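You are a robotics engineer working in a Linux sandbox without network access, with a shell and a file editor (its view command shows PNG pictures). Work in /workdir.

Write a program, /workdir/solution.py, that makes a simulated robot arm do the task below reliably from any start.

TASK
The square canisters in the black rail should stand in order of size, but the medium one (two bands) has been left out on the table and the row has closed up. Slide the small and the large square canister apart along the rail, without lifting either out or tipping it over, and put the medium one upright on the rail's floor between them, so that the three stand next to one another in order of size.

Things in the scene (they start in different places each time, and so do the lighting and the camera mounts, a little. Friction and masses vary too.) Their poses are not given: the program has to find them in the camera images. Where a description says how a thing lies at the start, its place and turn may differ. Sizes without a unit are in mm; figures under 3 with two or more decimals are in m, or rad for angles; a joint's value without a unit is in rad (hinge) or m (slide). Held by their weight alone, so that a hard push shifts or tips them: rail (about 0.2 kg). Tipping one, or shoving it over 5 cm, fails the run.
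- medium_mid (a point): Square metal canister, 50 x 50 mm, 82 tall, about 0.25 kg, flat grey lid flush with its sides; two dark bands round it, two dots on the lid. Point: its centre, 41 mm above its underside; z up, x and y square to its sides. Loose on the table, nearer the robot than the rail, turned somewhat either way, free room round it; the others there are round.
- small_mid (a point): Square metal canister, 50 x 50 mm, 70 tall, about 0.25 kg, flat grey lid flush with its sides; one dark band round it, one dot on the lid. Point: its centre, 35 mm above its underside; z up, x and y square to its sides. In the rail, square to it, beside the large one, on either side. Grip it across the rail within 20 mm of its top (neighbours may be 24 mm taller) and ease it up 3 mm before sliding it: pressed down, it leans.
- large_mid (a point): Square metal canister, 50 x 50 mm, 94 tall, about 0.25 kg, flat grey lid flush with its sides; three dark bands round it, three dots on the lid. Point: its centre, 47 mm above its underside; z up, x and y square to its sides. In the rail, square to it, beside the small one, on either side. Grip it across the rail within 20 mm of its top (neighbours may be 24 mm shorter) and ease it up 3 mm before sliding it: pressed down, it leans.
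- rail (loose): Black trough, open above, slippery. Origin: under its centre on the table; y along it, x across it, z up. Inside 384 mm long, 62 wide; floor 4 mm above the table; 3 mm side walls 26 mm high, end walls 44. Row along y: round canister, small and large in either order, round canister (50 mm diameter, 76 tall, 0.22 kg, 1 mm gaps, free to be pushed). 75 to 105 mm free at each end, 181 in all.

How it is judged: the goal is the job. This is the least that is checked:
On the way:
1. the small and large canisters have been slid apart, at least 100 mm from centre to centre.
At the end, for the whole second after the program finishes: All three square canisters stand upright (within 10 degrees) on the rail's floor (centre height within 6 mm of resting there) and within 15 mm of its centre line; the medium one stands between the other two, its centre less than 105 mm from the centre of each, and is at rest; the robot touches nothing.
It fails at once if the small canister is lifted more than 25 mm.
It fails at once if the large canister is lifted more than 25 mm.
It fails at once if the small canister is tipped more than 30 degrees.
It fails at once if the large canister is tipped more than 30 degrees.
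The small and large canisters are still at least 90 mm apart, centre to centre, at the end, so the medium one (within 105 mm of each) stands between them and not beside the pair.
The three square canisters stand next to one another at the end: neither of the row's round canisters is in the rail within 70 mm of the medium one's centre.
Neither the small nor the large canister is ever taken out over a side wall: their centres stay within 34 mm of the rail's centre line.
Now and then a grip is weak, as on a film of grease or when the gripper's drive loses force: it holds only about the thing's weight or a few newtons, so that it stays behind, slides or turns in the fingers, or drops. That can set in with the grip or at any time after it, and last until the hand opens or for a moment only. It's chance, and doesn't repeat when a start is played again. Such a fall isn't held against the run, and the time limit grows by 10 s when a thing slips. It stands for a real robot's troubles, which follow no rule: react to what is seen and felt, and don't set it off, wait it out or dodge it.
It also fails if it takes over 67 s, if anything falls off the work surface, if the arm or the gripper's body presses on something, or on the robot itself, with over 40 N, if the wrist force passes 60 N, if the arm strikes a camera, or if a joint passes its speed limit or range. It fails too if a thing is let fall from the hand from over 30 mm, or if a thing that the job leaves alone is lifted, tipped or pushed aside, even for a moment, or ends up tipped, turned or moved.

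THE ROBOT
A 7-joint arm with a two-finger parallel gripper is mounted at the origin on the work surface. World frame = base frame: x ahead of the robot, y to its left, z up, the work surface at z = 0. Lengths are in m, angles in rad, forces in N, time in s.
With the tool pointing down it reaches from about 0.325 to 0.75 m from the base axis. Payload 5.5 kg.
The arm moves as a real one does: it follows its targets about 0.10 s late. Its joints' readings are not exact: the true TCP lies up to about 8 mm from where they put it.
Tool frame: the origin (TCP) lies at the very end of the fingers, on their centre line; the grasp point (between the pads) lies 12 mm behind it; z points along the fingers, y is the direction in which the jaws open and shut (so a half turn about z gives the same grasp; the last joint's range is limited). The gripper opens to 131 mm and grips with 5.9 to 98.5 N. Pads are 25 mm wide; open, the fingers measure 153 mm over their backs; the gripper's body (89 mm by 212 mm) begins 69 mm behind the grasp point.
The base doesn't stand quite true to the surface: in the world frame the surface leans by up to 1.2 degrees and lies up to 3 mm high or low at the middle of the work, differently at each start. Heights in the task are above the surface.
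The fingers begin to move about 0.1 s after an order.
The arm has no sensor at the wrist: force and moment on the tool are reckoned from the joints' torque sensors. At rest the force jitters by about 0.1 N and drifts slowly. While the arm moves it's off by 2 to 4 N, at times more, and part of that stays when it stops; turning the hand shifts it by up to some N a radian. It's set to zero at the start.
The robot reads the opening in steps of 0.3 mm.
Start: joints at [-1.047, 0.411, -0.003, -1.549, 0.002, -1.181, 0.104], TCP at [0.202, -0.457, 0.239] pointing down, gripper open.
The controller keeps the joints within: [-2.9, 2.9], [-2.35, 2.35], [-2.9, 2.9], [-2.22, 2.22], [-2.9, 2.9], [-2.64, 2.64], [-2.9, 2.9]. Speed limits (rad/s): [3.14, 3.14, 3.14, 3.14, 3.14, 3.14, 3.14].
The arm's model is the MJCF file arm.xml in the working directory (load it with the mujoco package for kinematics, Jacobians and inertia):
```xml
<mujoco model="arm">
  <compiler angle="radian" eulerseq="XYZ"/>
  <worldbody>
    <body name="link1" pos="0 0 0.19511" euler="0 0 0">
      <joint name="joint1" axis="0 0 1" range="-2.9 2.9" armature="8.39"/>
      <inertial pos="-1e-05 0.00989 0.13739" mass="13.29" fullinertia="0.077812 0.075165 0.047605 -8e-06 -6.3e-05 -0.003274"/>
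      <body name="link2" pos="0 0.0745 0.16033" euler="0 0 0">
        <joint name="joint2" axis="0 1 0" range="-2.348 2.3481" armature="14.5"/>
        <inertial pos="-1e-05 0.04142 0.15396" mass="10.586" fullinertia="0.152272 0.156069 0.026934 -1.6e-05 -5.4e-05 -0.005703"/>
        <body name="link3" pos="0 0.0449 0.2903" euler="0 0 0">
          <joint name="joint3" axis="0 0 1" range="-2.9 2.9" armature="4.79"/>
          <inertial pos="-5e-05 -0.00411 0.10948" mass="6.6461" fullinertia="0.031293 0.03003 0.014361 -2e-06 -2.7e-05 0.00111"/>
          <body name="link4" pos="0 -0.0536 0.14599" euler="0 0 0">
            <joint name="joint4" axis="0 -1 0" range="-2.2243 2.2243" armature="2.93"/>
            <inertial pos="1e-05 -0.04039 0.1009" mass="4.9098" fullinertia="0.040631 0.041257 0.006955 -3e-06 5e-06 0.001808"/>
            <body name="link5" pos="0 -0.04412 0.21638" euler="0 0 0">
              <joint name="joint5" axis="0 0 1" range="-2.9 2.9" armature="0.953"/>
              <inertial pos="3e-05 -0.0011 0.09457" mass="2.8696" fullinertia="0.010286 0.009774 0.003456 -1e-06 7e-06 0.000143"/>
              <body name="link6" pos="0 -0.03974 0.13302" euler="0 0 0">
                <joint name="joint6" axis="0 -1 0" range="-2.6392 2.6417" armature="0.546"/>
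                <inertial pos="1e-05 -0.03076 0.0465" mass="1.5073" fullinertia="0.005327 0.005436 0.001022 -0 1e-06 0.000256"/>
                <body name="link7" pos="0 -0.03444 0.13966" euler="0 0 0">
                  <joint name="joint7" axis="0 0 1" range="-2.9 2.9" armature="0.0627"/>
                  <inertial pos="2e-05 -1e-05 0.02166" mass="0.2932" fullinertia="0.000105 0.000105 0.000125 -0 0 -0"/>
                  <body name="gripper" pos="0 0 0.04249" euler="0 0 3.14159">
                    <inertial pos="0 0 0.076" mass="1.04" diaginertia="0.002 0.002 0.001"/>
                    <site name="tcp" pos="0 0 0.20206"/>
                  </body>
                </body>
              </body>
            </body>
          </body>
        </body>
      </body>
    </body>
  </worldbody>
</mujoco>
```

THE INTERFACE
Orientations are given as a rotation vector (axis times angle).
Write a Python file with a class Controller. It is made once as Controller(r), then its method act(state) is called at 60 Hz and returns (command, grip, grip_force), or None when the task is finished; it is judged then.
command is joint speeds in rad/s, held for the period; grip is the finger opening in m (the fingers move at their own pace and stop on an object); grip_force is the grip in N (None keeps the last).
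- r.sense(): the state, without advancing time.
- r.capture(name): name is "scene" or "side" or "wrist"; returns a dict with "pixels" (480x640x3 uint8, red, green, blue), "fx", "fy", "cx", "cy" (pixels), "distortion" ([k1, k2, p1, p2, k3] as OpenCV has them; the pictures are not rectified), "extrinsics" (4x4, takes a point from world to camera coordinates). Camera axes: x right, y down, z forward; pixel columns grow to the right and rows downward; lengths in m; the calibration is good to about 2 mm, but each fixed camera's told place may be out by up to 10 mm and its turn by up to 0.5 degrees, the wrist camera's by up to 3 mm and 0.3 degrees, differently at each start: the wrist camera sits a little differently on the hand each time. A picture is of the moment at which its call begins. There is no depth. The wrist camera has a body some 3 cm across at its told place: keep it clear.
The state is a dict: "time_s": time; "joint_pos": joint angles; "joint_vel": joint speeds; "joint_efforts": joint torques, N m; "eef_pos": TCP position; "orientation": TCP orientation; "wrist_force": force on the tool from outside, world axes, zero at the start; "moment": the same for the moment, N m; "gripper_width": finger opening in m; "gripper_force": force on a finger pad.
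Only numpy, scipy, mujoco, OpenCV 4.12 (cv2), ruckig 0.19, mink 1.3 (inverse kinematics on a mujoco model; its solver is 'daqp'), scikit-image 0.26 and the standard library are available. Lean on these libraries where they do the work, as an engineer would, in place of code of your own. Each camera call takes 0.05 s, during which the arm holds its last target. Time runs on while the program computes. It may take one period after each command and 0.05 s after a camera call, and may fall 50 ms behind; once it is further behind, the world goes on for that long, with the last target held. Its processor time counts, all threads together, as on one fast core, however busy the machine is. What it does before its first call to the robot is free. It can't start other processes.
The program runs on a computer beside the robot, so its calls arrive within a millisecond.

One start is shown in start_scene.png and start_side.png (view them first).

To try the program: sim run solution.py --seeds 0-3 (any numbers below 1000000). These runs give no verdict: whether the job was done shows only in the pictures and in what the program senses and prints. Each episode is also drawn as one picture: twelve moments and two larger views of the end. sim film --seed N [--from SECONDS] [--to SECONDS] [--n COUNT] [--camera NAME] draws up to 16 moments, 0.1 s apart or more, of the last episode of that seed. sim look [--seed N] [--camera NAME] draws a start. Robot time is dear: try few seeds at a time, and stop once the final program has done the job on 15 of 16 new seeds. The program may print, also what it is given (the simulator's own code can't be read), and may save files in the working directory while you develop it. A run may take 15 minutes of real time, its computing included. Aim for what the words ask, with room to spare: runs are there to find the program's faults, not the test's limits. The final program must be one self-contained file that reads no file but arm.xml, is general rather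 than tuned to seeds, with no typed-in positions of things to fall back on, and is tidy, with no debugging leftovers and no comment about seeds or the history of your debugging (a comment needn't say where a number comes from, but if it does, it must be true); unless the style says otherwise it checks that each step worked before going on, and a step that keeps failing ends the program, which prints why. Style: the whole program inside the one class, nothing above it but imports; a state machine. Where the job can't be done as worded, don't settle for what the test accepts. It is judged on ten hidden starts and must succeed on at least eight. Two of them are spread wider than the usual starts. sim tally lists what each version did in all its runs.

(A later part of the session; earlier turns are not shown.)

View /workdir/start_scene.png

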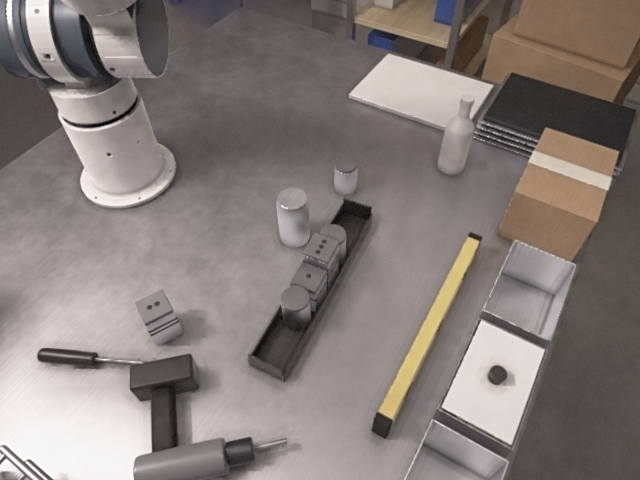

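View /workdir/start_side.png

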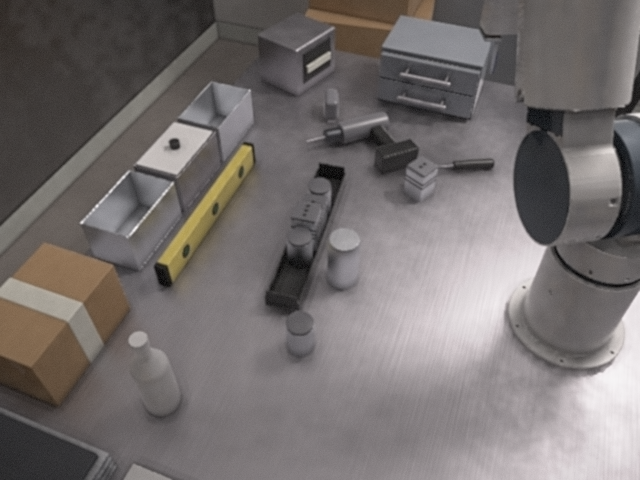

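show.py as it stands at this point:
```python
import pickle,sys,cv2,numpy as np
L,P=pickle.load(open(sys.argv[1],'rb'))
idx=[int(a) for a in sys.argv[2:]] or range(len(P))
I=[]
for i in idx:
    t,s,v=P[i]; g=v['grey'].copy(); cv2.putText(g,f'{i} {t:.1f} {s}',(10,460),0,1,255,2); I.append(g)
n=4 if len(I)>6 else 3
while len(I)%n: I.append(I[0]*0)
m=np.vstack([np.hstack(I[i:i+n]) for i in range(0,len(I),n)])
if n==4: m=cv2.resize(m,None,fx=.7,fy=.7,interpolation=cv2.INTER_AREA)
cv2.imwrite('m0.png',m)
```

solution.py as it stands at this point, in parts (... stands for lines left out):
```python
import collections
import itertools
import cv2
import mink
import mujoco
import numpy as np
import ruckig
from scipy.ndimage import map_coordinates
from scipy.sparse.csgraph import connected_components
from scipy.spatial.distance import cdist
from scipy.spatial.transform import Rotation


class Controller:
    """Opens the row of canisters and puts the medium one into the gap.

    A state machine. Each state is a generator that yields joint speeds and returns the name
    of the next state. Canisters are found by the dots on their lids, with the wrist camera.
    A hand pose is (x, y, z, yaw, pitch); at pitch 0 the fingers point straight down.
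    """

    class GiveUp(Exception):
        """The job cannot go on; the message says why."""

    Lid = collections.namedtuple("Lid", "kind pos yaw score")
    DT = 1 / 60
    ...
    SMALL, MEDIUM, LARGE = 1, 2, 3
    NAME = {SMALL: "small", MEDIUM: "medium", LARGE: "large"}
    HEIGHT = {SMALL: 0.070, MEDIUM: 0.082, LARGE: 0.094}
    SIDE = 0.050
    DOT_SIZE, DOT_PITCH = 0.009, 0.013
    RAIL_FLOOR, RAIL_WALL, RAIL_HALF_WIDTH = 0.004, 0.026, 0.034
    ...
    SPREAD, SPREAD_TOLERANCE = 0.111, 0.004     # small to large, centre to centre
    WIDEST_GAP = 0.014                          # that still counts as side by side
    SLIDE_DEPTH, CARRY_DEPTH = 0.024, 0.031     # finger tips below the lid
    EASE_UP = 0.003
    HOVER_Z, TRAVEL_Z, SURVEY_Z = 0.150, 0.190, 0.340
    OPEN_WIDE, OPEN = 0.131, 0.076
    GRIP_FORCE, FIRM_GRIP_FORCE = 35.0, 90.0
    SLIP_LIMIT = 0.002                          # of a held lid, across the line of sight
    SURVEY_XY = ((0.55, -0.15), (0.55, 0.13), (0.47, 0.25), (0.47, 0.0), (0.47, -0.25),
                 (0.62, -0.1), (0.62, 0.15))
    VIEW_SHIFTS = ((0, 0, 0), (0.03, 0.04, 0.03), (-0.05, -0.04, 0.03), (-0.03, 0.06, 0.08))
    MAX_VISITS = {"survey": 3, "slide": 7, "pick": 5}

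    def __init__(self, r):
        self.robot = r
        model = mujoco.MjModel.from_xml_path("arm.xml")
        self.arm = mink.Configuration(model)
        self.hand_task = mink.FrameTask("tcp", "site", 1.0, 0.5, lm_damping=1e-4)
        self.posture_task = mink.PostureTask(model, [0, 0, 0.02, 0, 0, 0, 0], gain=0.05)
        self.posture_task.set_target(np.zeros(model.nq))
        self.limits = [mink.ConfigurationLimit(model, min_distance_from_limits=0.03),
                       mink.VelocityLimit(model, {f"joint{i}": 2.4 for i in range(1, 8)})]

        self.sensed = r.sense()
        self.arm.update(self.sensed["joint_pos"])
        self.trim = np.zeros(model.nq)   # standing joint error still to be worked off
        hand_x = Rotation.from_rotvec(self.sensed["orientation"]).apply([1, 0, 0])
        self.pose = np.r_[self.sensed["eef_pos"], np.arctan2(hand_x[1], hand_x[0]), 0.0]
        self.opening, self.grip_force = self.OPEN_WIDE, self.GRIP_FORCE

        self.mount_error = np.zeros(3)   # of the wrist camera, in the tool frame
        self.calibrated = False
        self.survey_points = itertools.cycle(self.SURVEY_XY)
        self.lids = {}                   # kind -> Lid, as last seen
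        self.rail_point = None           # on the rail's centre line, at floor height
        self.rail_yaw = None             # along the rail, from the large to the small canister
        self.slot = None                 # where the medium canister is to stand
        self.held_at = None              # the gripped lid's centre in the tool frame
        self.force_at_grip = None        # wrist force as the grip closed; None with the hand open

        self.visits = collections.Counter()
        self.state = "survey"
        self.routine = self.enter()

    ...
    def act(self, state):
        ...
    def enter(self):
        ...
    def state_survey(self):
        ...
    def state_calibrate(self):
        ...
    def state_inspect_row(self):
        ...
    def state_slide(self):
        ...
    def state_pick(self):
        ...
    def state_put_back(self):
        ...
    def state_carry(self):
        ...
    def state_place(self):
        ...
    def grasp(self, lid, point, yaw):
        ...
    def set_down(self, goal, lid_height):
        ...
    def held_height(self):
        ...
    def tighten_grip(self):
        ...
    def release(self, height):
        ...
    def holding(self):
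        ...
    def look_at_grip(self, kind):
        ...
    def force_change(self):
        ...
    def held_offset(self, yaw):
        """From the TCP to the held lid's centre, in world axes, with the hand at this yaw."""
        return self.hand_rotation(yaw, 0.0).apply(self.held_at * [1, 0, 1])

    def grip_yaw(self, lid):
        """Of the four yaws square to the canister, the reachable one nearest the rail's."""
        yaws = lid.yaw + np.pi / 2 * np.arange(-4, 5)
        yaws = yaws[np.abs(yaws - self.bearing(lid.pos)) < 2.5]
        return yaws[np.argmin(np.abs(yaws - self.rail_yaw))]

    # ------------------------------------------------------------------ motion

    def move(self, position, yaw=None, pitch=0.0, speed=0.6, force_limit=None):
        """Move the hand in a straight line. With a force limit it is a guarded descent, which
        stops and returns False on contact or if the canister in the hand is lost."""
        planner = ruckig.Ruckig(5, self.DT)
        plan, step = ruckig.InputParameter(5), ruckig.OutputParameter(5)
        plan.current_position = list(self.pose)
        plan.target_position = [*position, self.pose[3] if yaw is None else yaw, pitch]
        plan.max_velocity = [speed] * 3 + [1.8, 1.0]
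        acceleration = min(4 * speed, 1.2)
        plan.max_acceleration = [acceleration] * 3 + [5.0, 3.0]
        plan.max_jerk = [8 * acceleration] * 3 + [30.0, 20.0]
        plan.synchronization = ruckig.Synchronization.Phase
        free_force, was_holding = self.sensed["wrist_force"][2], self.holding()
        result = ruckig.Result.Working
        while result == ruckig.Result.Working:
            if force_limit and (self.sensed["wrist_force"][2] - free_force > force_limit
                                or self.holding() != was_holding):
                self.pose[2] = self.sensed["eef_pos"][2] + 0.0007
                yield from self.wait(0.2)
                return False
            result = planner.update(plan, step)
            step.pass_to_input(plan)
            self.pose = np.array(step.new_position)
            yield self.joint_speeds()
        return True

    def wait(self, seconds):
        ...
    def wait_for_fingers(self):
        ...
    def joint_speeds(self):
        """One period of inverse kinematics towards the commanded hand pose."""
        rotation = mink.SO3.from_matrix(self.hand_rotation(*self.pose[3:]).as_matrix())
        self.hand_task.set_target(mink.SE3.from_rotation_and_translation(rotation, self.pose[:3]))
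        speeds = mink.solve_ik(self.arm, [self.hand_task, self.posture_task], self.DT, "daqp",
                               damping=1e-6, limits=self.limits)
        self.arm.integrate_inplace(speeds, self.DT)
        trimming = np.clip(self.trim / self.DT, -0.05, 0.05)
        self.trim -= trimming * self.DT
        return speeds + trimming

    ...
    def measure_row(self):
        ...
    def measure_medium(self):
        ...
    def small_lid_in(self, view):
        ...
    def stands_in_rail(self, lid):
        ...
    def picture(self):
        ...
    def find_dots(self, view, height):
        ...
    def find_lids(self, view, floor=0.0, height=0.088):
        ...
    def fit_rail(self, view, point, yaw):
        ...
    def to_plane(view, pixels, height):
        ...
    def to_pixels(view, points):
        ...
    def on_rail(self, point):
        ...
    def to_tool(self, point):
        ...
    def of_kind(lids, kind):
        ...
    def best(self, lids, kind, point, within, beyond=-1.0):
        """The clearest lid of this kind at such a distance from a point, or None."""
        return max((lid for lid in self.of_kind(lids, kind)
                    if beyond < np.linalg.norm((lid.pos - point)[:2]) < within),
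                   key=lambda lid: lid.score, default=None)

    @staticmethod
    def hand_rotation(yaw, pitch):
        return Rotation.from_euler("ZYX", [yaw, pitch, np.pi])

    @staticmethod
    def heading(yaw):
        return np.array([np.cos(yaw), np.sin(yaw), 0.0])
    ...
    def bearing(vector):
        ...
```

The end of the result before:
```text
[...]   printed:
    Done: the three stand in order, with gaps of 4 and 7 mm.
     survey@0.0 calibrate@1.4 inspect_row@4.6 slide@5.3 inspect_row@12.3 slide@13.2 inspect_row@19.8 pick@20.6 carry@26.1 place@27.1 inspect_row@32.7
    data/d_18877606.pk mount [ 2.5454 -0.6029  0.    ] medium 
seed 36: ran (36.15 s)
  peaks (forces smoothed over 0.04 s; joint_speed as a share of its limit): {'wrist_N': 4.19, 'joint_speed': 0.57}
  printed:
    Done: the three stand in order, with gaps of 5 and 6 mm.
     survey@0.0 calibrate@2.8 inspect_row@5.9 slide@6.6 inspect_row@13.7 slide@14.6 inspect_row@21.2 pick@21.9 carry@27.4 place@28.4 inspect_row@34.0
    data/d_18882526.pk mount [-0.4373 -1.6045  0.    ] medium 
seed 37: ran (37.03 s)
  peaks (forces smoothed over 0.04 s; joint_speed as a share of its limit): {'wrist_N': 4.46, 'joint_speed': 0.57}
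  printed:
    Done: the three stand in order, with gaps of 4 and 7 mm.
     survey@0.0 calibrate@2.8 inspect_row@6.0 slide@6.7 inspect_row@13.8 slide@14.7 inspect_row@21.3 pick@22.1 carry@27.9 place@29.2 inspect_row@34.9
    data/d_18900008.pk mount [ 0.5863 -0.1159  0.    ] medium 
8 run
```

```bash
cd /workdir; python show.py data/d_18777984.pk 0 1 2 3 4 5; python - <<'E'
import numpy as np,pickle
from solution import Controller as C
np.set_printoptions(precision=2,suppress=True,linewidth=200)
class R:
    def sense(s): return dict(joint_pos=np.array([-1.047,.411,-.003,-1.549,.002,-1.181,.104]),eef_pos=np.array([.202,-.457,.239]),orientation=np.array([-2.6261,1.7101,0.0]),wrist_force=np.zeros(3),gripper_width=.13)
for x,y,yaw in [(.72,.15,1.2),(.74,0,-1.9),(.70,-.2,2.1),(.45,.2,-2.1),(.33,0,1.57),(.30,.15,-1.57),(.35,-.38,.8),(.6,.38,-1)]:
    c=C(R()); m=0;out=[]
    for p,w in (([.55,-.15,.34],0),([.62,.15,.34],0),([x,y,.15],yaw),([x,y,.05],yaw),([x,y,.19],yaw),([.5,0,.19],yaw)):
        for v in c.move(p,yaw=w): m=max(m,abs(v).max())
        for v in c.wait(.2): pass
        out.append(np.linalg.norm(c.arm.get_transform_frame_to_world('tcp','site').translation()-p)*1e3)
        if p[2]==.05: q=c.arm.q
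    print(x,y,yaw,'err',np.array(out),'vmax %.2f'%m,q)
E
```

View /workdir/m0.png

```text
0.72 0.15 1.2 err [0. 0. 0. 0. 0. 0.] vmax 2.26 [ 0.28  1.15 -0.   -0.71  0.   -1.28 -0.92]
0.74 0 -1.9 err [0. 0. 0. 0. 0. 0.] vmax 2.23 [ 0.07  1.17 -0.   -0.67  0.   -1.3   1.97]
0.7 -0.2 2.1 err [0. 0. 0. 0. 0. 0.] vmax 2.28 [-0.21  1.13 -0.   -0.76  0.   -1.25 -2.31]
0.45 0.2 -2.1 err [0. 0. 0. 0. 0. 0.] vmax 2.00 [ 0.53  0.65 -0.   -1.79  0.   -0.7   2.63]
0.33 0 1.57 err [0.   0.   0.   0.02 0.   0.  ] vmax 2.02 [ 0.31  0.5  -0.19 -2.19  0.2  -0.46 -1.61]
0.3 0.15 -1.57 err [0.   0.   0.   0.02 0.   0.  ] vmax 2.21 [ 0.74  0.49 -0.16 -2.19  0.17 -0.46  2.03]
0.35 -0.38 0.8 err [0. 0. 0. 0. 0. 0.] vmax 2.28 [-0.72  0.69 -0.   -1.71  0.   -0.74 -1.52]
0.6 0.38 -1 err [0. 0. 0. 0. 0. 0.] vmax 2.38 [ 0.64  1.07 -0.   -0.88  0.   -1.19  1.64]
```

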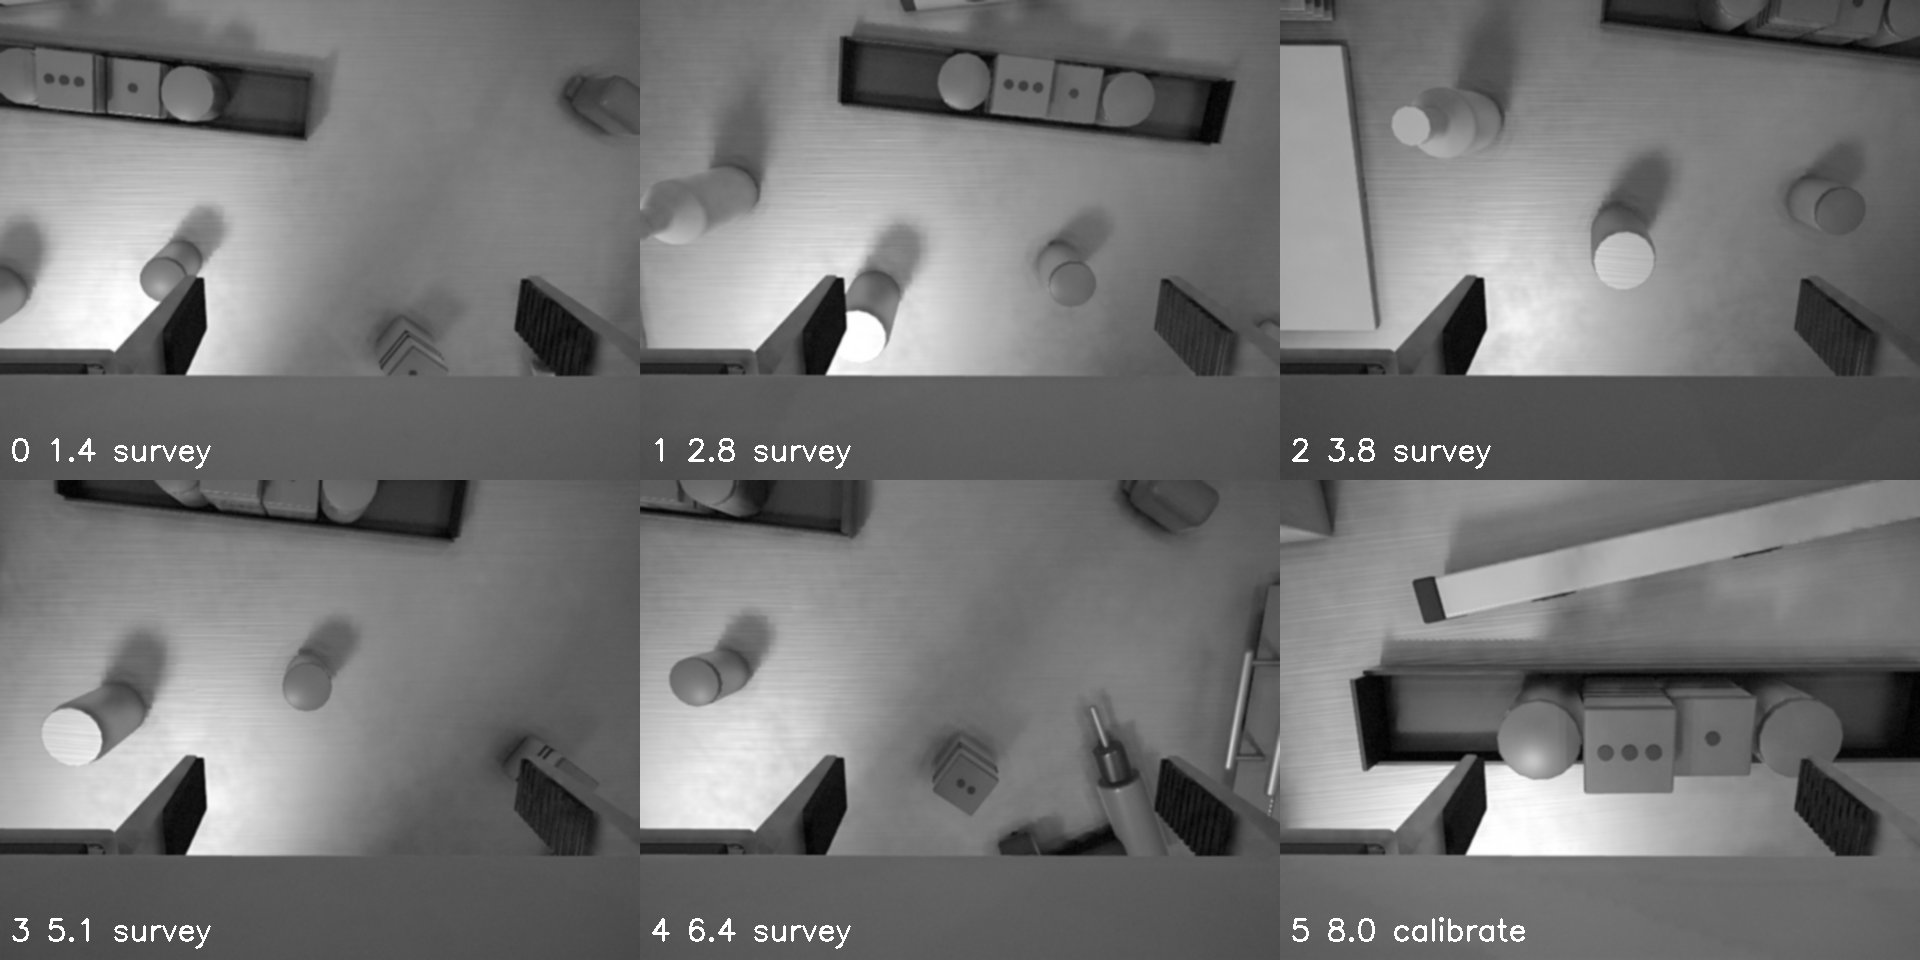

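```bash
cd /workdir; cat ed.py > e5.py; cat >> e5.py <<'E'
rep('''((0.55, -0.15), (0.55, 0.13), (0.47, 0.25), (0.47, 0.0), (0.47, -0.25),
                 (0.62, -0.1), (0.62, 0.15))''','''((0.55, -0.15), (0.55, 0.13), (0.44, 0.25), (0.44, 0.0), (0.44, -0.27),
                 (0.62, -0.22), (0.62, 0.0), (0.62, 0.2))''')
rep('A hand pose is (x, y, z, yaw, pitch); at pitch 0 the fingers point straight down.','A hand pose is (x, y, z, yaw), with the fingers pointing straight down.')
rep('np.arctan2(hand_x[1], hand_x[0]), 0.0]','self.bearing(hand_x)]')
rep('yaw=None, pitch=0.0, speed=0.6','yaw=None, speed=0.5')
rep('Ruckig(5,','Ruckig(4,');rep('InputParameter(5)','InputParameter(4)');rep('OutputParameter(5)','OutputParameter(4)')
rep('else yaw, pitch]','else yaw]');rep('[1.8, 1.0]','[1.8]');rep('[5.0, 3.0]','[5.0]');rep('[30.0, 20.0]','[30.0]')
rep('hand_rotation(*self.pose[3:])','hand_rotation(self.pose[3])');rep('hand_rotation(yaw, 0.0)','hand_rotation(yaw)')
rep('def hand_rotation(yaw, pitch)','def hand_rotation(yaw)');rep('"ZYX", [yaw, pitch, np.pi]','"ZX", [yaw, np.pi]')
rep(': 2.4 for',': 2.2 for')
open('solution.py','w').write(s)
E
python e5.py; cat solution.py
```

```text
import collections
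import itertools

import cv2
import mink
import mujoco
import numpy as np
import ruckig
from scipy.ndimage import map_coordinates
from scipy.sparse.csgraph import connected_components
from scipy.spatial.distance import cdist
from scipy.spatial.transform import Rotation


class Controller:
    """Opens the row of canisters and puts the medium one into the gap.

    A state machine. Each state is a generator that yields joint speeds and returns the name
    of the next state. Canisters are found by the dots on their lids, with the wrist camera.
    A hand pose is (x, y, z, yaw), with the fingers pointing straight down.
    """

    class GiveUp(Exception):
        """The job cannot go on; the message says why."""

    Lid = collections.namedtuple("Lid", "kind pos yaw score")

    DT = 1 / 60

    # The things. A canister's kind is the number of dots on its lid.
    SMALL, MEDIUM, LARGE = 1, 2, 3
    NAME = {SMALL: "small", MEDIUM: "medium", LARGE: "large"}
    HEIGHT = {SMALL: 0.070, MEDIUM: 0.082, LARGE: 0.094}
    SIDE = 0.050
    DOT_SIZE, DOT_PITCH = 0.009, 0.013
    RAIL_FLOOR, RAIL_WALL, RAIL_HALF_WIDTH = 0.004, 0.026, 0.034

    # The plan.
    SPREAD, SPREAD_TOLERANCE = 0.111, 0.004     # small to large, centre to centre
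    WIDEST_GAP = 0.014                          # that still counts as side by side
    SLIDE_DEPTH, CARRY_DEPTH = 0.024, 0.031     # finger tips below the lid
    EASE_UP = 0.003
    HOVER_Z, TRAVEL_Z, SURVEY_Z = 0.150, 0.190, 0.340
    OPEN_WIDE, OPEN = 0.131, 0.076
    GRIP_FORCE, FIRM_GRIP_FORCE = 35.0, 90.0
    SLIP_LIMIT = 0.002                          # of a held lid, across the line of sight
    SURVEY_XY = ((0.55, -0.15), (0.55, 0.13), (0.44, 0.25), (0.44, 0.0), (0.44, -0.27),
                 (0.62, -0.22), (0.62, 0.0), (0.62, 0.2))
    VIEW_SHIFTS = ((0, 0, 0), (0.03, 0.04, 0.03), (-0.05, -0.04, 0.03), (-0.03, 0.06, 0.08))
    MAX_VISITS = {"survey": 3, "slide": 7, "pick": 5}

    def __init__(self, r):
        self.robot = r
        model = mujoco.MjModel.from_xml_path("arm.xml")
        self.arm = mink.Configuration(model)
        self.hand_task = mink.FrameTask("tcp", "site", 1.0, 0.5, lm_damping=1e-4)
        self.posture_task = mink.PostureTask(model, [0, 0, 0.02, 0, 0, 0, 0], gain=0.05)
        self.posture_task.set_target(np.zeros(model.nq))
        self.limits = [mink.ConfigurationLimit(model, min_distance_from_limits=0.03),
                       mink.VelocityLimit(model, {f"joint{i}": 2.2 for i in range(1, 8)})]

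        self.sensed = r.sense()
        self.arm.update(self.sensed["joint_pos"])
        self.trim = np.zeros(model.nq)   # standing joint error still to be worked off
        hand_x = Rotation.from_rotvec(self.sensed["orientation"]).apply([1, 0, 0])
        self.pose = np.r_[self.sensed["eef_pos"], self.bearing(hand_x)]
        self.opening, self.grip_force = self.OPEN_WIDE, self.GRIP_FORCE

        self.mount_error = np.zeros(3)   # of the wrist camera, in the tool frame
        self.calibrated = False
        self.survey_points = itertools.cycle(self.SURVEY_XY)
        self.lids = {}                   # kind -> Lid, as last seen
        self.rail_point = None           # on the rail's centre line, at floor height
        self.rail_yaw = None             # along the rail, from the large to the small canister
        self.slot = None                 # where the medium canister is to stand
        self.held_at = None              # the gripped lid's centre in the tool frame
        self.force_at_grip = None        # wrist force as the grip closed; None with the hand open

        self.visits = collections.Counter()
        self.state = "survey"
        self.routine = self.enter()

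    # ------------------------------------------------------------------ state machine

    def act(self, state):
        self.sensed = state
        if state["gripper_force"] < 0.8 * self.GRIP_FORCE:
            self.tighten_grip()
        while self.state != "done":
            try:
                return next(self.routine), self.opening, self.grip_force
            except StopIteration as finished:
                self.state = finished.value
            except self.GiveUp as reason:
                print(f"Giving up in state '{self.state}': {reason}")
                self.state = "done"
            self.routine = self.enter()
        return None

    def enter(self):
        self.visits[self.state] += 1
        if self.visits[self.state] > self.MAX_VISITS.get(self.state, np.inf):
            raise self.GiveUp(f"still no success after {self.MAX_VISITS[self.state]} tries")
        return (yield from getattr(self, "state_" + self.state)())

    def state_survey(self):
        """Look over the table from high up until all three lids have been seen."""
        self.opening = self.OPEN_WIDE
        self.lids.pop(self.MEDIUM, None)
        seen = []
        for x, y in itertools.islice(self.survey_points, len(self.SURVEY_XY)):
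            yield from self.move([x, y, self.SURVEY_Z], yaw=0.0)
            yield from self.wait(0.2)
            lids = self.find_lids(self.picture())
            seen += lids
            for large in self.of_kind(lids, self.LARGE):
                small = self.best(lids, self.SMALL, large.pos, 0.07, beyond=0.035)
                if small and not self.lids:
                    self.lids = {self.SMALL: small, self.LARGE: large}
                    self.rail_yaw = self.bearing(small.pos - large.pos)
            if self.lids:
                medium = self.best(seen, self.MEDIUM, self.lids[self.LARGE].pos, np.inf, beyond=0.035)
                if medium:
                    self.lids[self.MEDIUM] = medium
                    return "inspect_row" if self.calibrated else "calibrate"
        raise self.GiveUp("the medium canister is nowhere to be seen standing upright" if self.lids
                          else "the small and large canisters are nowhere to be seen")

    def state_calibrate(self):
        """Find the camera's offset on the hand: turning the wrist must not move a lid."""
        self.opening = self.OPEN_WIDE
        for shift in self.VIEW_SHIFTS:
            over = np.r_[self.lids[self.LARGE].pos[:2], self.HOVER_Z] + shift
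            views = []
            for yaw in (self.rail_yaw - np.sign(self.rail_yaw) * np.pi / 2, self.rail_yaw):
                yield from self.move(over, yaw=yaw)
                yield from self.wait(0.35)
                view = self.picture()
                views.append((view, self.best(self.find_lids(view), self.LARGE, over, 0.1)))
            (view_a, lid_a), (view_b, lid_b) = views
            if lid_a and lid_b:
                turn = (view_a["hand"] - view_b["hand"])[:2, :2]
                error = np.linalg.solve(turn, (lid_b.pos - lid_a.pos)[:2])
                if np.linalg.norm(error) < 0.008:
                    self.mount_error[:2] = error
                    self.trim = self.arm.q - self.sensed["joint_pos"]
                    self.calibrated = True
                    return "inspect_row"
        raise self.GiveUp("the wrist camera could not be calibrated on the large lid")

    def state_inspect_row(self):
        """Measure the row and decide what is left to do."""
        lids = yield from self.measure_row()
        small, large = (self.lids[kind].pos for kind in (self.SMALL, self.LARGE))
        middle = (small + large) / 2
        excess = (small - large) @ self.heading(self.rail_yaw) - self.SPREAD
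        medium = self.best(lids, self.MEDIUM, middle, 0.02)
        if medium and self.stands_in_rail(medium):
            gaps = [np.linalg.norm((pos - medium.pos)[:2]) - self.SIDE for pos in (small, large)]
            if max(gaps) < self.WIDEST_GAP:
                print("Done: the three stand in order, with gaps of "
                      f"{1000 * gaps[0]:.0f} and {1000 * gaps[1]:.0f} mm.")
                return "done"
            self.slot = medium.pos
            return "slide"
        if self.MEDIUM not in self.lids:
            return "survey"
        gap_ready = -self.SPREAD_TOLERANCE < excess < 1.5 * self.SPREAD_TOLERANCE
        if gap_ready or self.slot is None:
            self.slot = middle
        return "pick" if gap_ready else "slide"

    def state_slide(self):
        """Slide the small canister to its place, or else the large one. The large one goes
        last because the small lid is in view while it is held, so the gap can be measured."""
        along = self.heading(self.rail_yaw)
        small, large = self.lids[self.SMALL], self.lids[self.LARGE]
        lid, left = small, (self.slot - small.pos) @ along + self.SPREAD / 2
        if abs(left) < 0.006:
            lid, left = large, (small.pos - large.pos) @ along - self.SPREAD
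        grip = lid.pos - [0, 0, self.SLIDE_DEPTH]

        if (yield from self.grasp(lid, grip, self.rail_yaw)):
            yield from self.move(grip + [0, 0, self.EASE_UP], speed=0.03)
            yield from self.wait(0.15)
            for _ in range(6):
                stage = left / np.ceil(max(abs(left) / 0.017, 1))
                point = self.on_rail(self.pose[:3] + stage * along)
                yield from self.move(np.r_[point[:2], self.pose[2]], speed=0.035)
                yield from self.wait(0.1)
                left -= stage
                slipped, held, view = self.look_at_grip(lid.kind)
                if slipped or self.force_change() > 15:
                    print(f"The {self.NAME[lid.kind]} canister slipped or stuck while sliding.")
                    break
                if lid is large and held and (other := self.small_lid_in(view)):
                    left = (other.pos - held.pos) @ along - self.SPREAD
                if abs(left) < 0.002:
                    break
            yield from self.move(np.r_[self.pose[:2], grip[2]], speed=0.012, force_limit=7)
            yield from self.wait(0.15)
            self.lids[lid.kind] = lid._replace(pos=np.r_[self.pose[:2], lid.pos[2]])
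        yield from self.release(self.HOVER_Z)
        return "inspect_row"

    def state_pick(self):
        """Take the medium canister off the table and see that it comes along."""
        self.opening = self.OPEN
        yield from self.move(np.r_[self.pose[:2], self.TRAVEL_Z])
        lid = yield from self.measure_medium()
        if lid is None:
            print("The medium canister is not standing where it was expected.")
            return "survey"
        grip = lid.pos - [0, 0, self.CARRY_DEPTH]
        if not (yield from self.grasp(lid, grip, self.grip_yaw(lid))):
            yield from self.release(self.HOVER_Z)
            return "pick"
        for height, speed in ((grip[2] + 0.015, 0.08), (self.TRAVEL_Z, 0.3)):
            yield from self.move(np.r_[grip[:2], height], speed=speed)
            if self.look_at_grip(self.MEDIUM)[0]:
                print("The medium canister slipped as it was lifted.")
                return "put_back"
        return "carry"

    def state_put_back(self):
        """Stand the medium canister where it was taken from, to grip it afresh."""
        home = self.lids[self.MEDIUM]
        if self.holding() and np.linalg.norm(self.pose[:2] - home.pos[:2]) > 0.01:
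            yield from self.move(np.r_[self.pose[:2], self.TRAVEL_Z], speed=0.3)
            yield from self.move(np.r_[home.pos[:2], self.TRAVEL_Z], yaw=self.grip_yaw(home), speed=0.4)
        yield from self.set_down(np.r_[self.pose[:2], home.pos[2] - self.CARRY_DEPTH], home.pos[2])
        yield from self.release(self.HOVER_Z)
        return "pick"

    def state_carry(self):
        """Carry the medium canister over everything else to above the gap."""
        above = self.on_rail(self.slot) - self.held_offset(self.rail_yaw)
        yield from self.move(np.r_[above[:2], self.TRAVEL_Z], yaw=self.rail_yaw, speed=0.4)
        if self.holding():
            return "place"
        print("The medium canister was dropped on the way.")
        yield from self.release(self.TRAVEL_Z)
        return "survey"

    def state_place(self):
        """Line the medium canister up by the small lid, then lower it into the gap."""
        small = self.lids[self.SMALL]
        lid_at_rest = self.on_rail(self.slot) + [0, 0, self.HEIGHT[self.MEDIUM]]
        yield from self.wait(0.25)
        _, held, view = self.look_at_grip(self.MEDIUM)
        other = self.small_lid_in(view)
        if held:
            self.held_at = self.to_tool(held.pos)
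        shift = other.pos - small.pos if other else np.zeros(3)
        goal = lid_at_rest + shift - self.held_offset(self.rail_yaw)

        yield from self.move(goal + [0, 0, self.HEIGHT[self.LARGE] + 0.012], speed=0.15)
        if not (yield from self.set_down(goal, lid_at_rest[2])) and self.holding():
            print("The medium canister did not go into the gap.")
            return "put_back"
        del self.lids[self.MEDIUM]
        yield from self.release(self.HOVER_Z)
        return "inspect_row"

    # ------------------------------------------------------------------ handling

    def grasp(self, lid, point, yaw):
        """Come down on a canister and close the hand. Returns whether it is held."""
        self.opening = self.OPEN
        yield from self.move(np.r_[point[:2], max(lid.pos[2] + 0.02, self.pose[2] - 0.02)], yaw=yaw)
        yield from self.wait(0.1)
        if not (yield from self.move(point, speed=0.12, force_limit=12)):
            print(f"The fingers met something on the way to the {self.NAME[lid.kind]} canister.")
            return False
        yield from self.wait(0.2)
        if np.linalg.norm(self.sensed["eef_pos"] - point) > 0.008:
            print(f"The hand did not reach the {self.NAME[lid.kind]} canister.")
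            return False
        self.opening = self.SIDE - 0.02
        yield from self.wait_for_fingers()
        self.held_at = self.to_tool(lid.pos)
        held = self.look_at_grip(lid.kind)[1]
        if held:
            self.held_at = self.to_tool(held.pos)
        self.force_at_grip = self.sensed["wrist_force"]
        return self.holding()

    def set_down(self, goal, lid_height):
        """Lower the medium canister until it stands, allowing for any sag in the fingers.
        Returns whether its lid has come down to the height given."""
        for clearance, speed, limit in ((0.03, 0.08, 9), (0.006, 0.04, 7), (-0.006, 0.012, 4)):
            if not self.holding():
                return False
            target = np.r_[goal[:2], min(lid_height - self.held_height() + clearance, self.pose[2])]
            if not (yield from self.move(target, speed=speed, force_limit=limit)):
                break
        return self.sensed["eef_pos"][2] + self.held_height() < lid_height + 0.01

    def held_height(self):
        """How far the medium lid now is above the finger tips."""
        held = self.look_at_grip(self.MEDIUM)[1]
        if held:
            self.held_at = self.to_tool(held.pos)
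        return -self.held_at[2]

    def tighten_grip(self):
        if self.force_at_grip is not None:
            self.grip_force = self.FIRM_GRIP_FORCE

    def release(self, height):
        self.opening, self.grip_force, self.force_at_grip = self.OPEN, self.GRIP_FORCE, None
        yield from self.wait_for_fingers()
        yield from self.move(np.r_[self.pose[:2], max(height, self.pose[2])], speed=0.3)

    def holding(self):
        return abs(self.sensed["gripper_width"] - self.SIDE) < 0.005

    def look_at_grip(self, kind):
        """Look at the canister in the hand, and grip harder if it has begun to move. Returns
        whether it has slipped, its lid (None if not made out) and the picture."""
        view = self.picture()
        expected = view["hand"][:3, 3] + view["hand"][:3, :3] @ self.held_at
        lids = self.find_lids(view, expected[2] - self.HEIGHT[kind], expected[2])
        held = self.best(lids, kind, expected, 0.02)
        slip = 0.0
        if held:
            sight = held.pos - view["camera"][:3, 3]
            slip = np.linalg.norm(np.cross(held.pos - expected, sight)) / np.linalg.norm(sight)
        if slip > self.SLIP_LIMIT / 2:
            self.tighten_grip()
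        return slip > self.SLIP_LIMIT or not self.holding(), held, view

    def force_change(self):
        return np.linalg.norm(self.sensed["wrist_force"] - self.force_at_grip)

    def held_offset(self, yaw):
        """From the TCP to the held lid's centre, in world axes, with the hand at this yaw."""
        return self.hand_rotation(yaw).apply(self.held_at * [1, 0, 1])

    def grip_yaw(self, lid):
        """Of the four yaws square to the canister, the reachable one nearest the rail's."""
        yaws = lid.yaw + np.pi / 2 * np.arange(-4, 5)
        yaws = yaws[np.abs(yaws - self.bearing(lid.pos)) < 2.5]
        return yaws[np.argmin(np.abs(yaws - self.rail_yaw))]

    # ------------------------------------------------------------------ motion

    def move(self, position, yaw=None, speed=0.5, force_limit=None):
        """Move the hand in a straight line. With a force limit it is a guarded descent, which
        stops and returns False on contact or if the canister in the hand is lost."""
        planner = ruckig.Ruckig(4, self.DT)
        plan, step = ruckig.InputParameter(4), ruckig.OutputParameter(4)
        plan.current_position = list(self.pose)
        plan.target_position = [*position, self.pose[3] if yaw is None else yaw]
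        plan.max_velocity = [speed] * 3 + [1.8]
        acceleration = min(4 * speed, 1.2)
        plan.max_acceleration = [acceleration] * 3 + [5.0]
        plan.max_jerk = [8 * acceleration] * 3 + [30.0]
        plan.synchronization = ruckig.Synchronization.Phase
        free_force, was_holding = self.sensed["wrist_force"][2], self.holding()
        result = ruckig.Result.Working
        while result == ruckig.Result.Working:
            if force_limit and (self.sensed["wrist_force"][2] - free_force > force_limit
                                or self.holding() != was_holding):
                self.pose[2] = self.sensed["eef_pos"][2] + 0.0007
                yield from self.wait(0.2)
                return False
            result = planner.update(plan, step)
            step.pass_to_input(plan)
            self.pose = np.array(step.new_position)
            yield self.joint_speeds()
        return True

    def wait(self, seconds):
        for _ in range(round(seconds / self.DT)):
            yield self.joint_speeds()

    def wait_for_fingers(self):
        yield from self.wait(0.2)
        for _ in range(20):
            before = self.sensed["gripper_width"]
            yield from self.wait(0.1)
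            if abs(self.sensed["gripper_width"] - before) < 0.0005:
                return

    def joint_speeds(self):
        """One period of inverse kinematics towards the commanded hand pose."""
        rotation = mink.SO3.from_matrix(self.hand_rotation(self.pose[3]).as_matrix())
        self.hand_task.set_target(mink.SE3.from_rotation_and_translation(rotation, self.pose[:3]))
        speeds = mink.solve_ik(self.arm, [self.hand_task, self.posture_task], self.DT, "daqp",
                               damping=1e-6, limits=self.limits)
        self.arm.integrate_inplace(speeds, self.DT)
        trimming = np.clip(self.trim / self.DT, -0.05, 0.05)
        self.trim -= trimming * self.DT
        return speeds + trimming

    # ------------------------------------------------------------------ measuring

    def measure_row(self):
        """Measure the small and large lids and the rail from close by. Returns all lids seen."""
        self.opening = self.OPEN
        middle = (self.lids[self.SMALL].pos + self.lids[self.LARGE].pos) / 2
        along, across = self.heading(self.rail_yaw), self.heading(self.rail_yaw + np.pi / 2)
        over = np.r_[(middle - 0.035 * along - 0.015 * across)[:2], self.HOVER_Z]
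        for shift in self.VIEW_SHIFTS:
            yield from self.move(over + shift, yaw=self.rail_yaw)
            yield from self.wait(0.3)
            view = self.picture()
            lids = self.find_lids(view)
            large = self.best(lids, self.LARGE, self.lids[self.LARGE].pos, 0.05)
            if large is None:
                continue
            floor = large.pos[2] - self.HEIGHT[self.LARGE]
            lids = self.find_lids(view, floor)
            small = self.best(lids, self.SMALL, self.lids[self.SMALL].pos, 0.05)
            if small:
                self.lids.update({self.SMALL: small, self.LARGE: large})
                self.fit_rail(view, np.r_[(small.pos + large.pos)[:2] / 2, floor],
                              self.bearing(small.pos - large.pos))
                return lids
        raise self.GiveUp("the small and large canisters are not both to be seen in the rail")

    def measure_medium(self):
        """Measure the medium lid from close by; None if it is not where it was."""
        known = self.lids[self.MEDIUM]
        yaw = self.grip_yaw(known)
        over = np.r_[(known.pos - 0.02 * self.heading(yaw))[:2], self.HOVER_Z]
        for shift in self.VIEW_SHIFTS:
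            yield from self.move(over + shift, yaw=yaw)
            yield from self.wait(0.35)
            lid = self.best(self.find_lids(self.picture()), self.MEDIUM, known.pos, 0.05)
            if lid:
                self.lids[self.MEDIUM] = lid
                return lid
        return None

    def small_lid_in(self, view):
        known = self.lids[self.SMALL].pos
        return self.best(self.find_lids(view, self.rail_point[2], known[2]), self.SMALL, known, 0.01)

    def stands_in_rail(self, lid):
        offset = lid.pos - self.on_rail(lid.pos)
        return np.linalg.norm(offset[:2]) < 0.01 and abs(offset[2] - self.HEIGHT[lid.kind]) < 0.005

    # ------------------------------------------------------------------ vision

    def picture(self):
        """A wrist picture with the poses of the hand and the camera in the world."""
        state = self.robot.sense()
        shot = self.robot.capture("wrist")
        hand = np.eye(4)
        hand[:3, :3] = Rotation.from_rotvec(state["orientation"]).as_matrix()
        hand[:3, 3] = state["eef_pos"]
        camera = np.linalg.inv(shot["extrinsics"])
        camera[:3, 3] += hand[:3, :3] @ self.mount_error
        grey = cv2.cvtColor(shot["pixels"], cv2.COLOR_RGB2GRAY).astype(np.float32)
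        return {"grey": np.log1p(cv2.GaussianBlur(grey, (0, 0), 1.0)), "hand": hand, "camera": camera,
                "matrix": np.array([[shot["fx"], 0, shot["cx"]], [0, shot["fy"], shot["cy"]], [0, 0, 1]]),
                "distortion": np.asarray(shot["distortion"], float)}

    def find_dots(self, view, height):
        """Dot-sized circles on a level plane, as points and scores. Only the outline counts,
        because glare can make a dot lighter than its lid."""
        radius = 6.0    # of a dot in the top view, in pixels
        rows, columns = view["grey"].shape
        corners = np.float32([[0, 0], [columns, 0], [columns, 0.87 * rows], [0, 0.87 * rows]])
        flat = self.to_plane(view, corners, height)
        right = self.bearing(view["camera"][:3, 0])
        flat = flat @ np.c_[self.heading(right), self.heading(right - np.pi / 2)]
        flat = (flat - flat.min(axis=0)) * 2 * radius / self.DOT_SIZE
        warp = cv2.getPerspectiveTransform(corners, np.float32(flat))
        top = cv2.warpPerspective(view["grey"], warp, np.int32(flat.max(axis=0)),
                                  borderMode=cv2.BORDER_REPLICATE)

        # How well the gradients on a ring line up with its radii, whatever their sign.
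        gy, gx = np.gradient(top)
        power = gx ** 2 + gy ** 2 + 0.015 ** 2
        v, u = np.mgrid[-9:10, -9:10]
        ring = np.exp(-0.5 * ((np.hypot(u, v) - radius) / 0.9) ** 2 + 2j * np.arctan2(v, u))
        ring /= np.abs(ring).sum()
        score = (cv2.filter2D((gx ** 2 - gy ** 2) / power, -1, ring.real.copy())
                 + cv2.filter2D(2 * gx * gy / power, -1, ring.imag.copy()))
        peaks = np.argwhere((score > 0.5) & (score == cv2.dilate(score, np.ones((9, 9)))))

        # Centre each circle on the edge found along its spokes. That edge must be round and
        # sharp, which rules out the soft highlights on domed lids.
        angles = np.linspace(0, 2 * np.pi, 32, endpoint=False)
        spokes, radii = np.c_[np.sin(angles), np.cos(angles)], radius * np.linspace(0.6, 1.4, 21)
        points, scores = [], []
        for peak in peaks:
            centre = peak.astype(float)
            for _ in range(2):
                profiles = map_coordinates(top, (centre + spokes[:, None] * radii[:, None]).T, order=1)
                slopes = np.abs(np.gradient(profiles, axis=0))
                weights = slopes ** 4 + 1e-20
                edge = radii @ weights / weights.sum(axis=0)
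                centre += 2 * edge @ spokes / len(spokes)
            steepness = slopes.mean(axis=1)
            if edge.std() < 0.45 and steepness.max() > 1.9 * steepness[[0, -1]].mean():
                pixel = cv2.perspectiveTransform(centre[None, None, ::-1], np.linalg.inv(warp))
                points.append(self.to_plane(view, pixel, height)[0])
                scores.append(score[tuple(peak)])
        return np.reshape(points, (-1, 3)), np.array(scores)

    def find_lids(self, view, floor=0.0, height=0.088):
        """Group dots into lids. Two or three dots give the lid's height by their spacing;
        a single dot is taken to belong to a canister that stands on `floor`."""
        points, scores = self.find_dots(view, height)
        if len(points) == 0:
            return []
        eye = view["camera"][:3, 3]
        linked = np.abs(cdist(points, points) / self.DOT_PITCH - 1) < 0.2
        count, labels = connected_components(linked)
        lids = []
        for label in range(count):
            dots = points[labels == label]
            kind, centre = len(dots), dots.mean(axis=0)
            if kind == self.SMALL:
                scale, yaw = (floor + self.HEIGHT[kind] - eye[2]) / (height - eye[2]), 0.0
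            else:
                spans = cdist(dots, dots)
                first, last = np.unravel_index(spans.argmax(), spans.shape)
                scale = (kind - 1) * self.DOT_PITCH / spans.max()
                yaw = self.bearing(dots[last] - dots[first])
                if kind > self.LARGE or abs(scale - 1) > 0.2:
                    continue
            lids.append(self.Lid(kind, eye + scale * (centre - eye), yaw,
                                 scores[labels == label].mean()))
        return lids

    def fit_rail(self, view, point, yaw):
        """Refine the rail's centre line on the outer edges of its dark side walls."""
        along, across = self.heading(yaw), self.heading(yaw + np.pi / 2)
        step = 0.0005
        lengthwise, sideways = np.arange(-0.17, 0.171, 0.004), step * np.arange(-130, 131)
        grid = (point + [0, 0, self.RAIL_WALL - self.RAIL_FLOOR]
                + lengthwise[:, None, None] * along + sideways[None, :, None] * across)
        pixels = self.to_pixels(view, grid.reshape(-1, 3)).reshape(*grid.shape[:2], 2)
        strip = cv2.remap(view["grey"], pixels.astype(np.float32), None, cv2.INTER_LINEAR,
                          borderMode=cv2.BORDER_REPLICATE)
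        rise = np.clip(np.gradient(strip, axis=1), -0.2, 0.2)
        rows = np.arange(len(lengthwise))[:, None, None]
        slopes, offsets = np.arange(-0.08, 0.081, 0.002), np.arange(-24, 25)
        lines = 130 + offsets + np.rint(lengthwise[:, None, None] * slopes[:, None] / step).astype(int)
        wall = round(self.RAIL_HALF_WIDTH / step)
        score = (rise[rows, lines + wall] - rise[rows, lines - wall]).mean(axis=0)
        slope, offset = np.unravel_index(score.argmax(), score.shape)
        self.rail_point = point + offsets[offset] * step * across
        self.rail_yaw = yaw + slopes[slope]

    @staticmethod
    def to_plane(view, pixels, height):
        flat = cv2.undistortPoints(pixels.reshape(-1, 1, 2), view["matrix"], view["distortion"])[:, 0]
        rays = np.c_[flat, np.ones(len(flat))] @ view["camera"][:3, :3].T
        eye = view["camera"][:3, 3]
        return eye + rays * (height - eye[2]) / rays[:, 2:]

    @staticmethod
    def to_pixels(view, points):
        local = (points - view["camera"][:3, 3]) @ view["camera"][:3, :3]
        return cv2.projectPoints(local, np.zeros(3), np.zeros(3), view["matrix"], view["distortion"])[0][:, 0]

    # ------------------------------------------------------------------ geometry

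    def on_rail(self, point):
        """The nearest point on the centre line of the rail's floor."""
        along = self.heading(self.rail_yaw)
        return self.rail_point + ((point - self.rail_point) @ along) * along

    def to_tool(self, point):
        return Rotation.from_rotvec(self.sensed["orientation"]).inv().apply(point - self.sensed["eef_pos"])

    @staticmethod
    def of_kind(lids, kind):
        return [lid for lid in lids if lid.kind == kind]

    def best(self, lids, kind, point, within, beyond=-1.0):
        """The clearest lid of this kind at such a distance from a point, or None."""
        return max((lid for lid in self.of_kind(lids, kind)
                    if beyond < np.linalg.norm((lid.pos - point)[:2]) < within),
                   key=lambda lid: lid.score, default=None)

    @staticmethod
    def hand_rotation(yaw):
        return Rotation.from_euler("ZX", [yaw, np.pi])

    @staticmethod
    def heading(yaw):
        return np.array([np.cos(yaw), np.sin(yaw), 0.0])

    @staticmethod
    def bearing(vector):
        return np.arctan2(vector[1], vector[0])
```

```bash
cd /workdir; cat > rel.py <<'E'
import pickle,glob,numpy as np
np.set_printoptions(precision=1,suppress=True,linewidth=220)
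for f in sorted(glob.glob('data/d_*')):
    L,P=pickle.load(open(f,'rb'))
    h=(abs(L[:,-2]-.05)<.0012)&(L[:,-1]>0.5)
    a,b=np.flatnonzero(np.diff(np.r_[0,h,0])).reshape(-1,2)[-1]
    print(f[-11:],'z',L[b-70:b+6:6,-6]*1e3,'\n      Fz',L[b-70:b+6:6,-3])
E
python rel.py
cat ed.py > e6.py; cat >> e6.py <<'E'
rep('((0, 0, 0), (0.03, 0.04, 0.03), (-0.05, -0.04, 0.03), (-0.03, 0.06, 0.08))','((0, 0, 0), (0.03, 0.03, 0.05), (-0.05, -0.04, 0.05), (-0.04, 0.05, 0.08))')
rep('"pick": 5}','"pick": 5, "put_back": 5}')
rep('''        yield from self.set_down(np.r_[self.pose[:2], home.pos[2] - self.CARRY_DEPTH], home.pos[2])
''','''        if not (yield from self.set_down(self.pose[:2], home.pos[2])) and self.holding():
            return "put_back"
''')
rep('self.set_down(goal, lid_at_rest[2])','self.set_down(goal[:2], lid_at_rest[2])')
rep('def set_down(self, goal, lid_height)','def set_down(self, xy, lid_height)')
rep('target = np.r_[goal[:2], min(','target = np.r_[xy, min(')
rep('(-0.006, 0.012, 4)','(-0.006, 0.012, 5)')
rep('''            self.lids[lid.kind] = lid._replace''','''            self.lids[lid.kind] = lid._replace''')
rep('''        """A wrist picture with the poses of the hand and the camera in the world."""''','''        """A wrist picture, as log brightness, with the world poses of the hand and the camera."""''')
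rep('''        rows, columns = view["grey"].shape
        corners = np.float32([[0, 0], [columns, 0], [columns, 0.87 * rows], [0, 0.87 * rows]])
''','''        rows, columns = view["grey"].shape
        bottom = 0.87 * rows    # the gripper's body fills the rest
        corners = np.float32([[0, 0], [columns, 0], [columns, bottom], [0, bottom]])
''')
open('solution.py','w').write(s)
E
python e6.py
(cat solution.py devtail.txt; cat <<'E'
Base2=Controller
class Controller(Base2):
    def held_offset(s,yaw):
        o=super().held_offset(yaw)
        return o+0.012*s.heading(yaw)*(s.state=='place' and s.visits['place']==1)
E
) > inj_e.py; sim run inj_e.py --seeds 40 | grep -v 'row S'
```

```text
18756708.pk z [64.2 64.3 63.8 62.5 61.2 59.9 58.8 57.6 56.4 55.7 55.7 55.7 55.6] 
      Fz [-3.7 -2.8 -3.4 -2.9 -2.3 -1.6 -2.4 -3.8 -3.2  3.8  3.3  3.4 -0.4]
18759834.pk z [58.6 57.2 57.1 57.1 57.1 56.  54.6 53.4 52.2 51.7 51.7 51.7 51.4] 
      Fz [-0.8 -2.3 -1.8 -1.7 -1.5 -1.9 -2.  -2.6 -2.4  5.4  6.   6.2 -1.1]
18760993.pk z [65.1 62.7 62.1 62.1 62.1 61.9 60.6 59.2 58.  57.4 57.4 57.4 57.2] 
      Fz [-2.3 -2.7 -2.1 -2.8 -2.6 -1.8 -3.2 -3.3 -2.7  3.   2.8  2.4  0.9]
18777984.pk z [56.9 56.9 56.9 56.2 54.6 53.3 52.2 51.  49.8 49.2 49.2 49.2 49.1] 
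      Fz [-2.5 -2.7 -1.8 -1.9 -1.5 -3.1 -2.3 -2.9 -2.3  2.3  3.3  3.6  1.3]
18877606.pk z [58.1 57.  57.  57.  56.9 55.7 54.3 53.1 51.9 51.3 51.3 51.3 51.1] 
      Fz [-3.5 -2.4 -1.6 -1.5 -2.3 -3.5 -3.  -2.8 -3.4  4.1  5.3  5.4 -1.3]
18882526.pk z [60.8 60.6 60.5 60.6 60.  58.5 57.2 56.  54.9 54.3 54.3 54.3 54.1] 
      Fz [-2.9 -2.6 -3.  -2.7 -2.8 -1.7 -1.9 -2.2 -1.4  2.9  2.6  0.6  0.6]
18883807.pk z [58.7 56.  55.  55.1 55.1 55.  53.8 52.4 51.1 50.7 50.7 50.7 50.5] 
      Fz [-3.7 -3.2 -3.5 -4.2 -4.  -4.1 -3.9 -4.2 -4.4  0.6  1.7  1.5 -0.8]
18900008.pk z [60.2 60.2 60.2 60.  58.4 57.  55.9 54.7 53.5 53.  53.  53.  52.8] 
      Fz [-3.7 -3.5 -3.4 -3.2 -3.1 -2.  -2.7 -3.1 -3.4  2.   3.2  2.8 -1.7]
seed 40: stopped at 7.58 s: the program stopped with an error, or used up its computing time (7.58 s)
  peaks (forces smoothed over 0.04 s; joint_speed as a share of its limit): {'wrist_N': 2.79, 'joint_speed': 0.57}
  printed:
    Traceback (most recent call last):
      File "/workdir/inj_e.py", line 619, in act
        if s.opening<.04 and s.holding() and 0<st['gripper_force']<.8*s.GRIP_FORCE and s.log[-9][13]>.95*s.GRIP_FORCE and s.log[-2][13]>=.8*s.GRIP_FORCE: s.P('FORCE DIP',s.state)
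                                                                                       ~~~~~~~~~^^^^
    IndexError: index 13 is out of bounds for axis 0 with size 13
seed 40 drawn, picture: /workdir/pics/film_35_40.png
1 run
```

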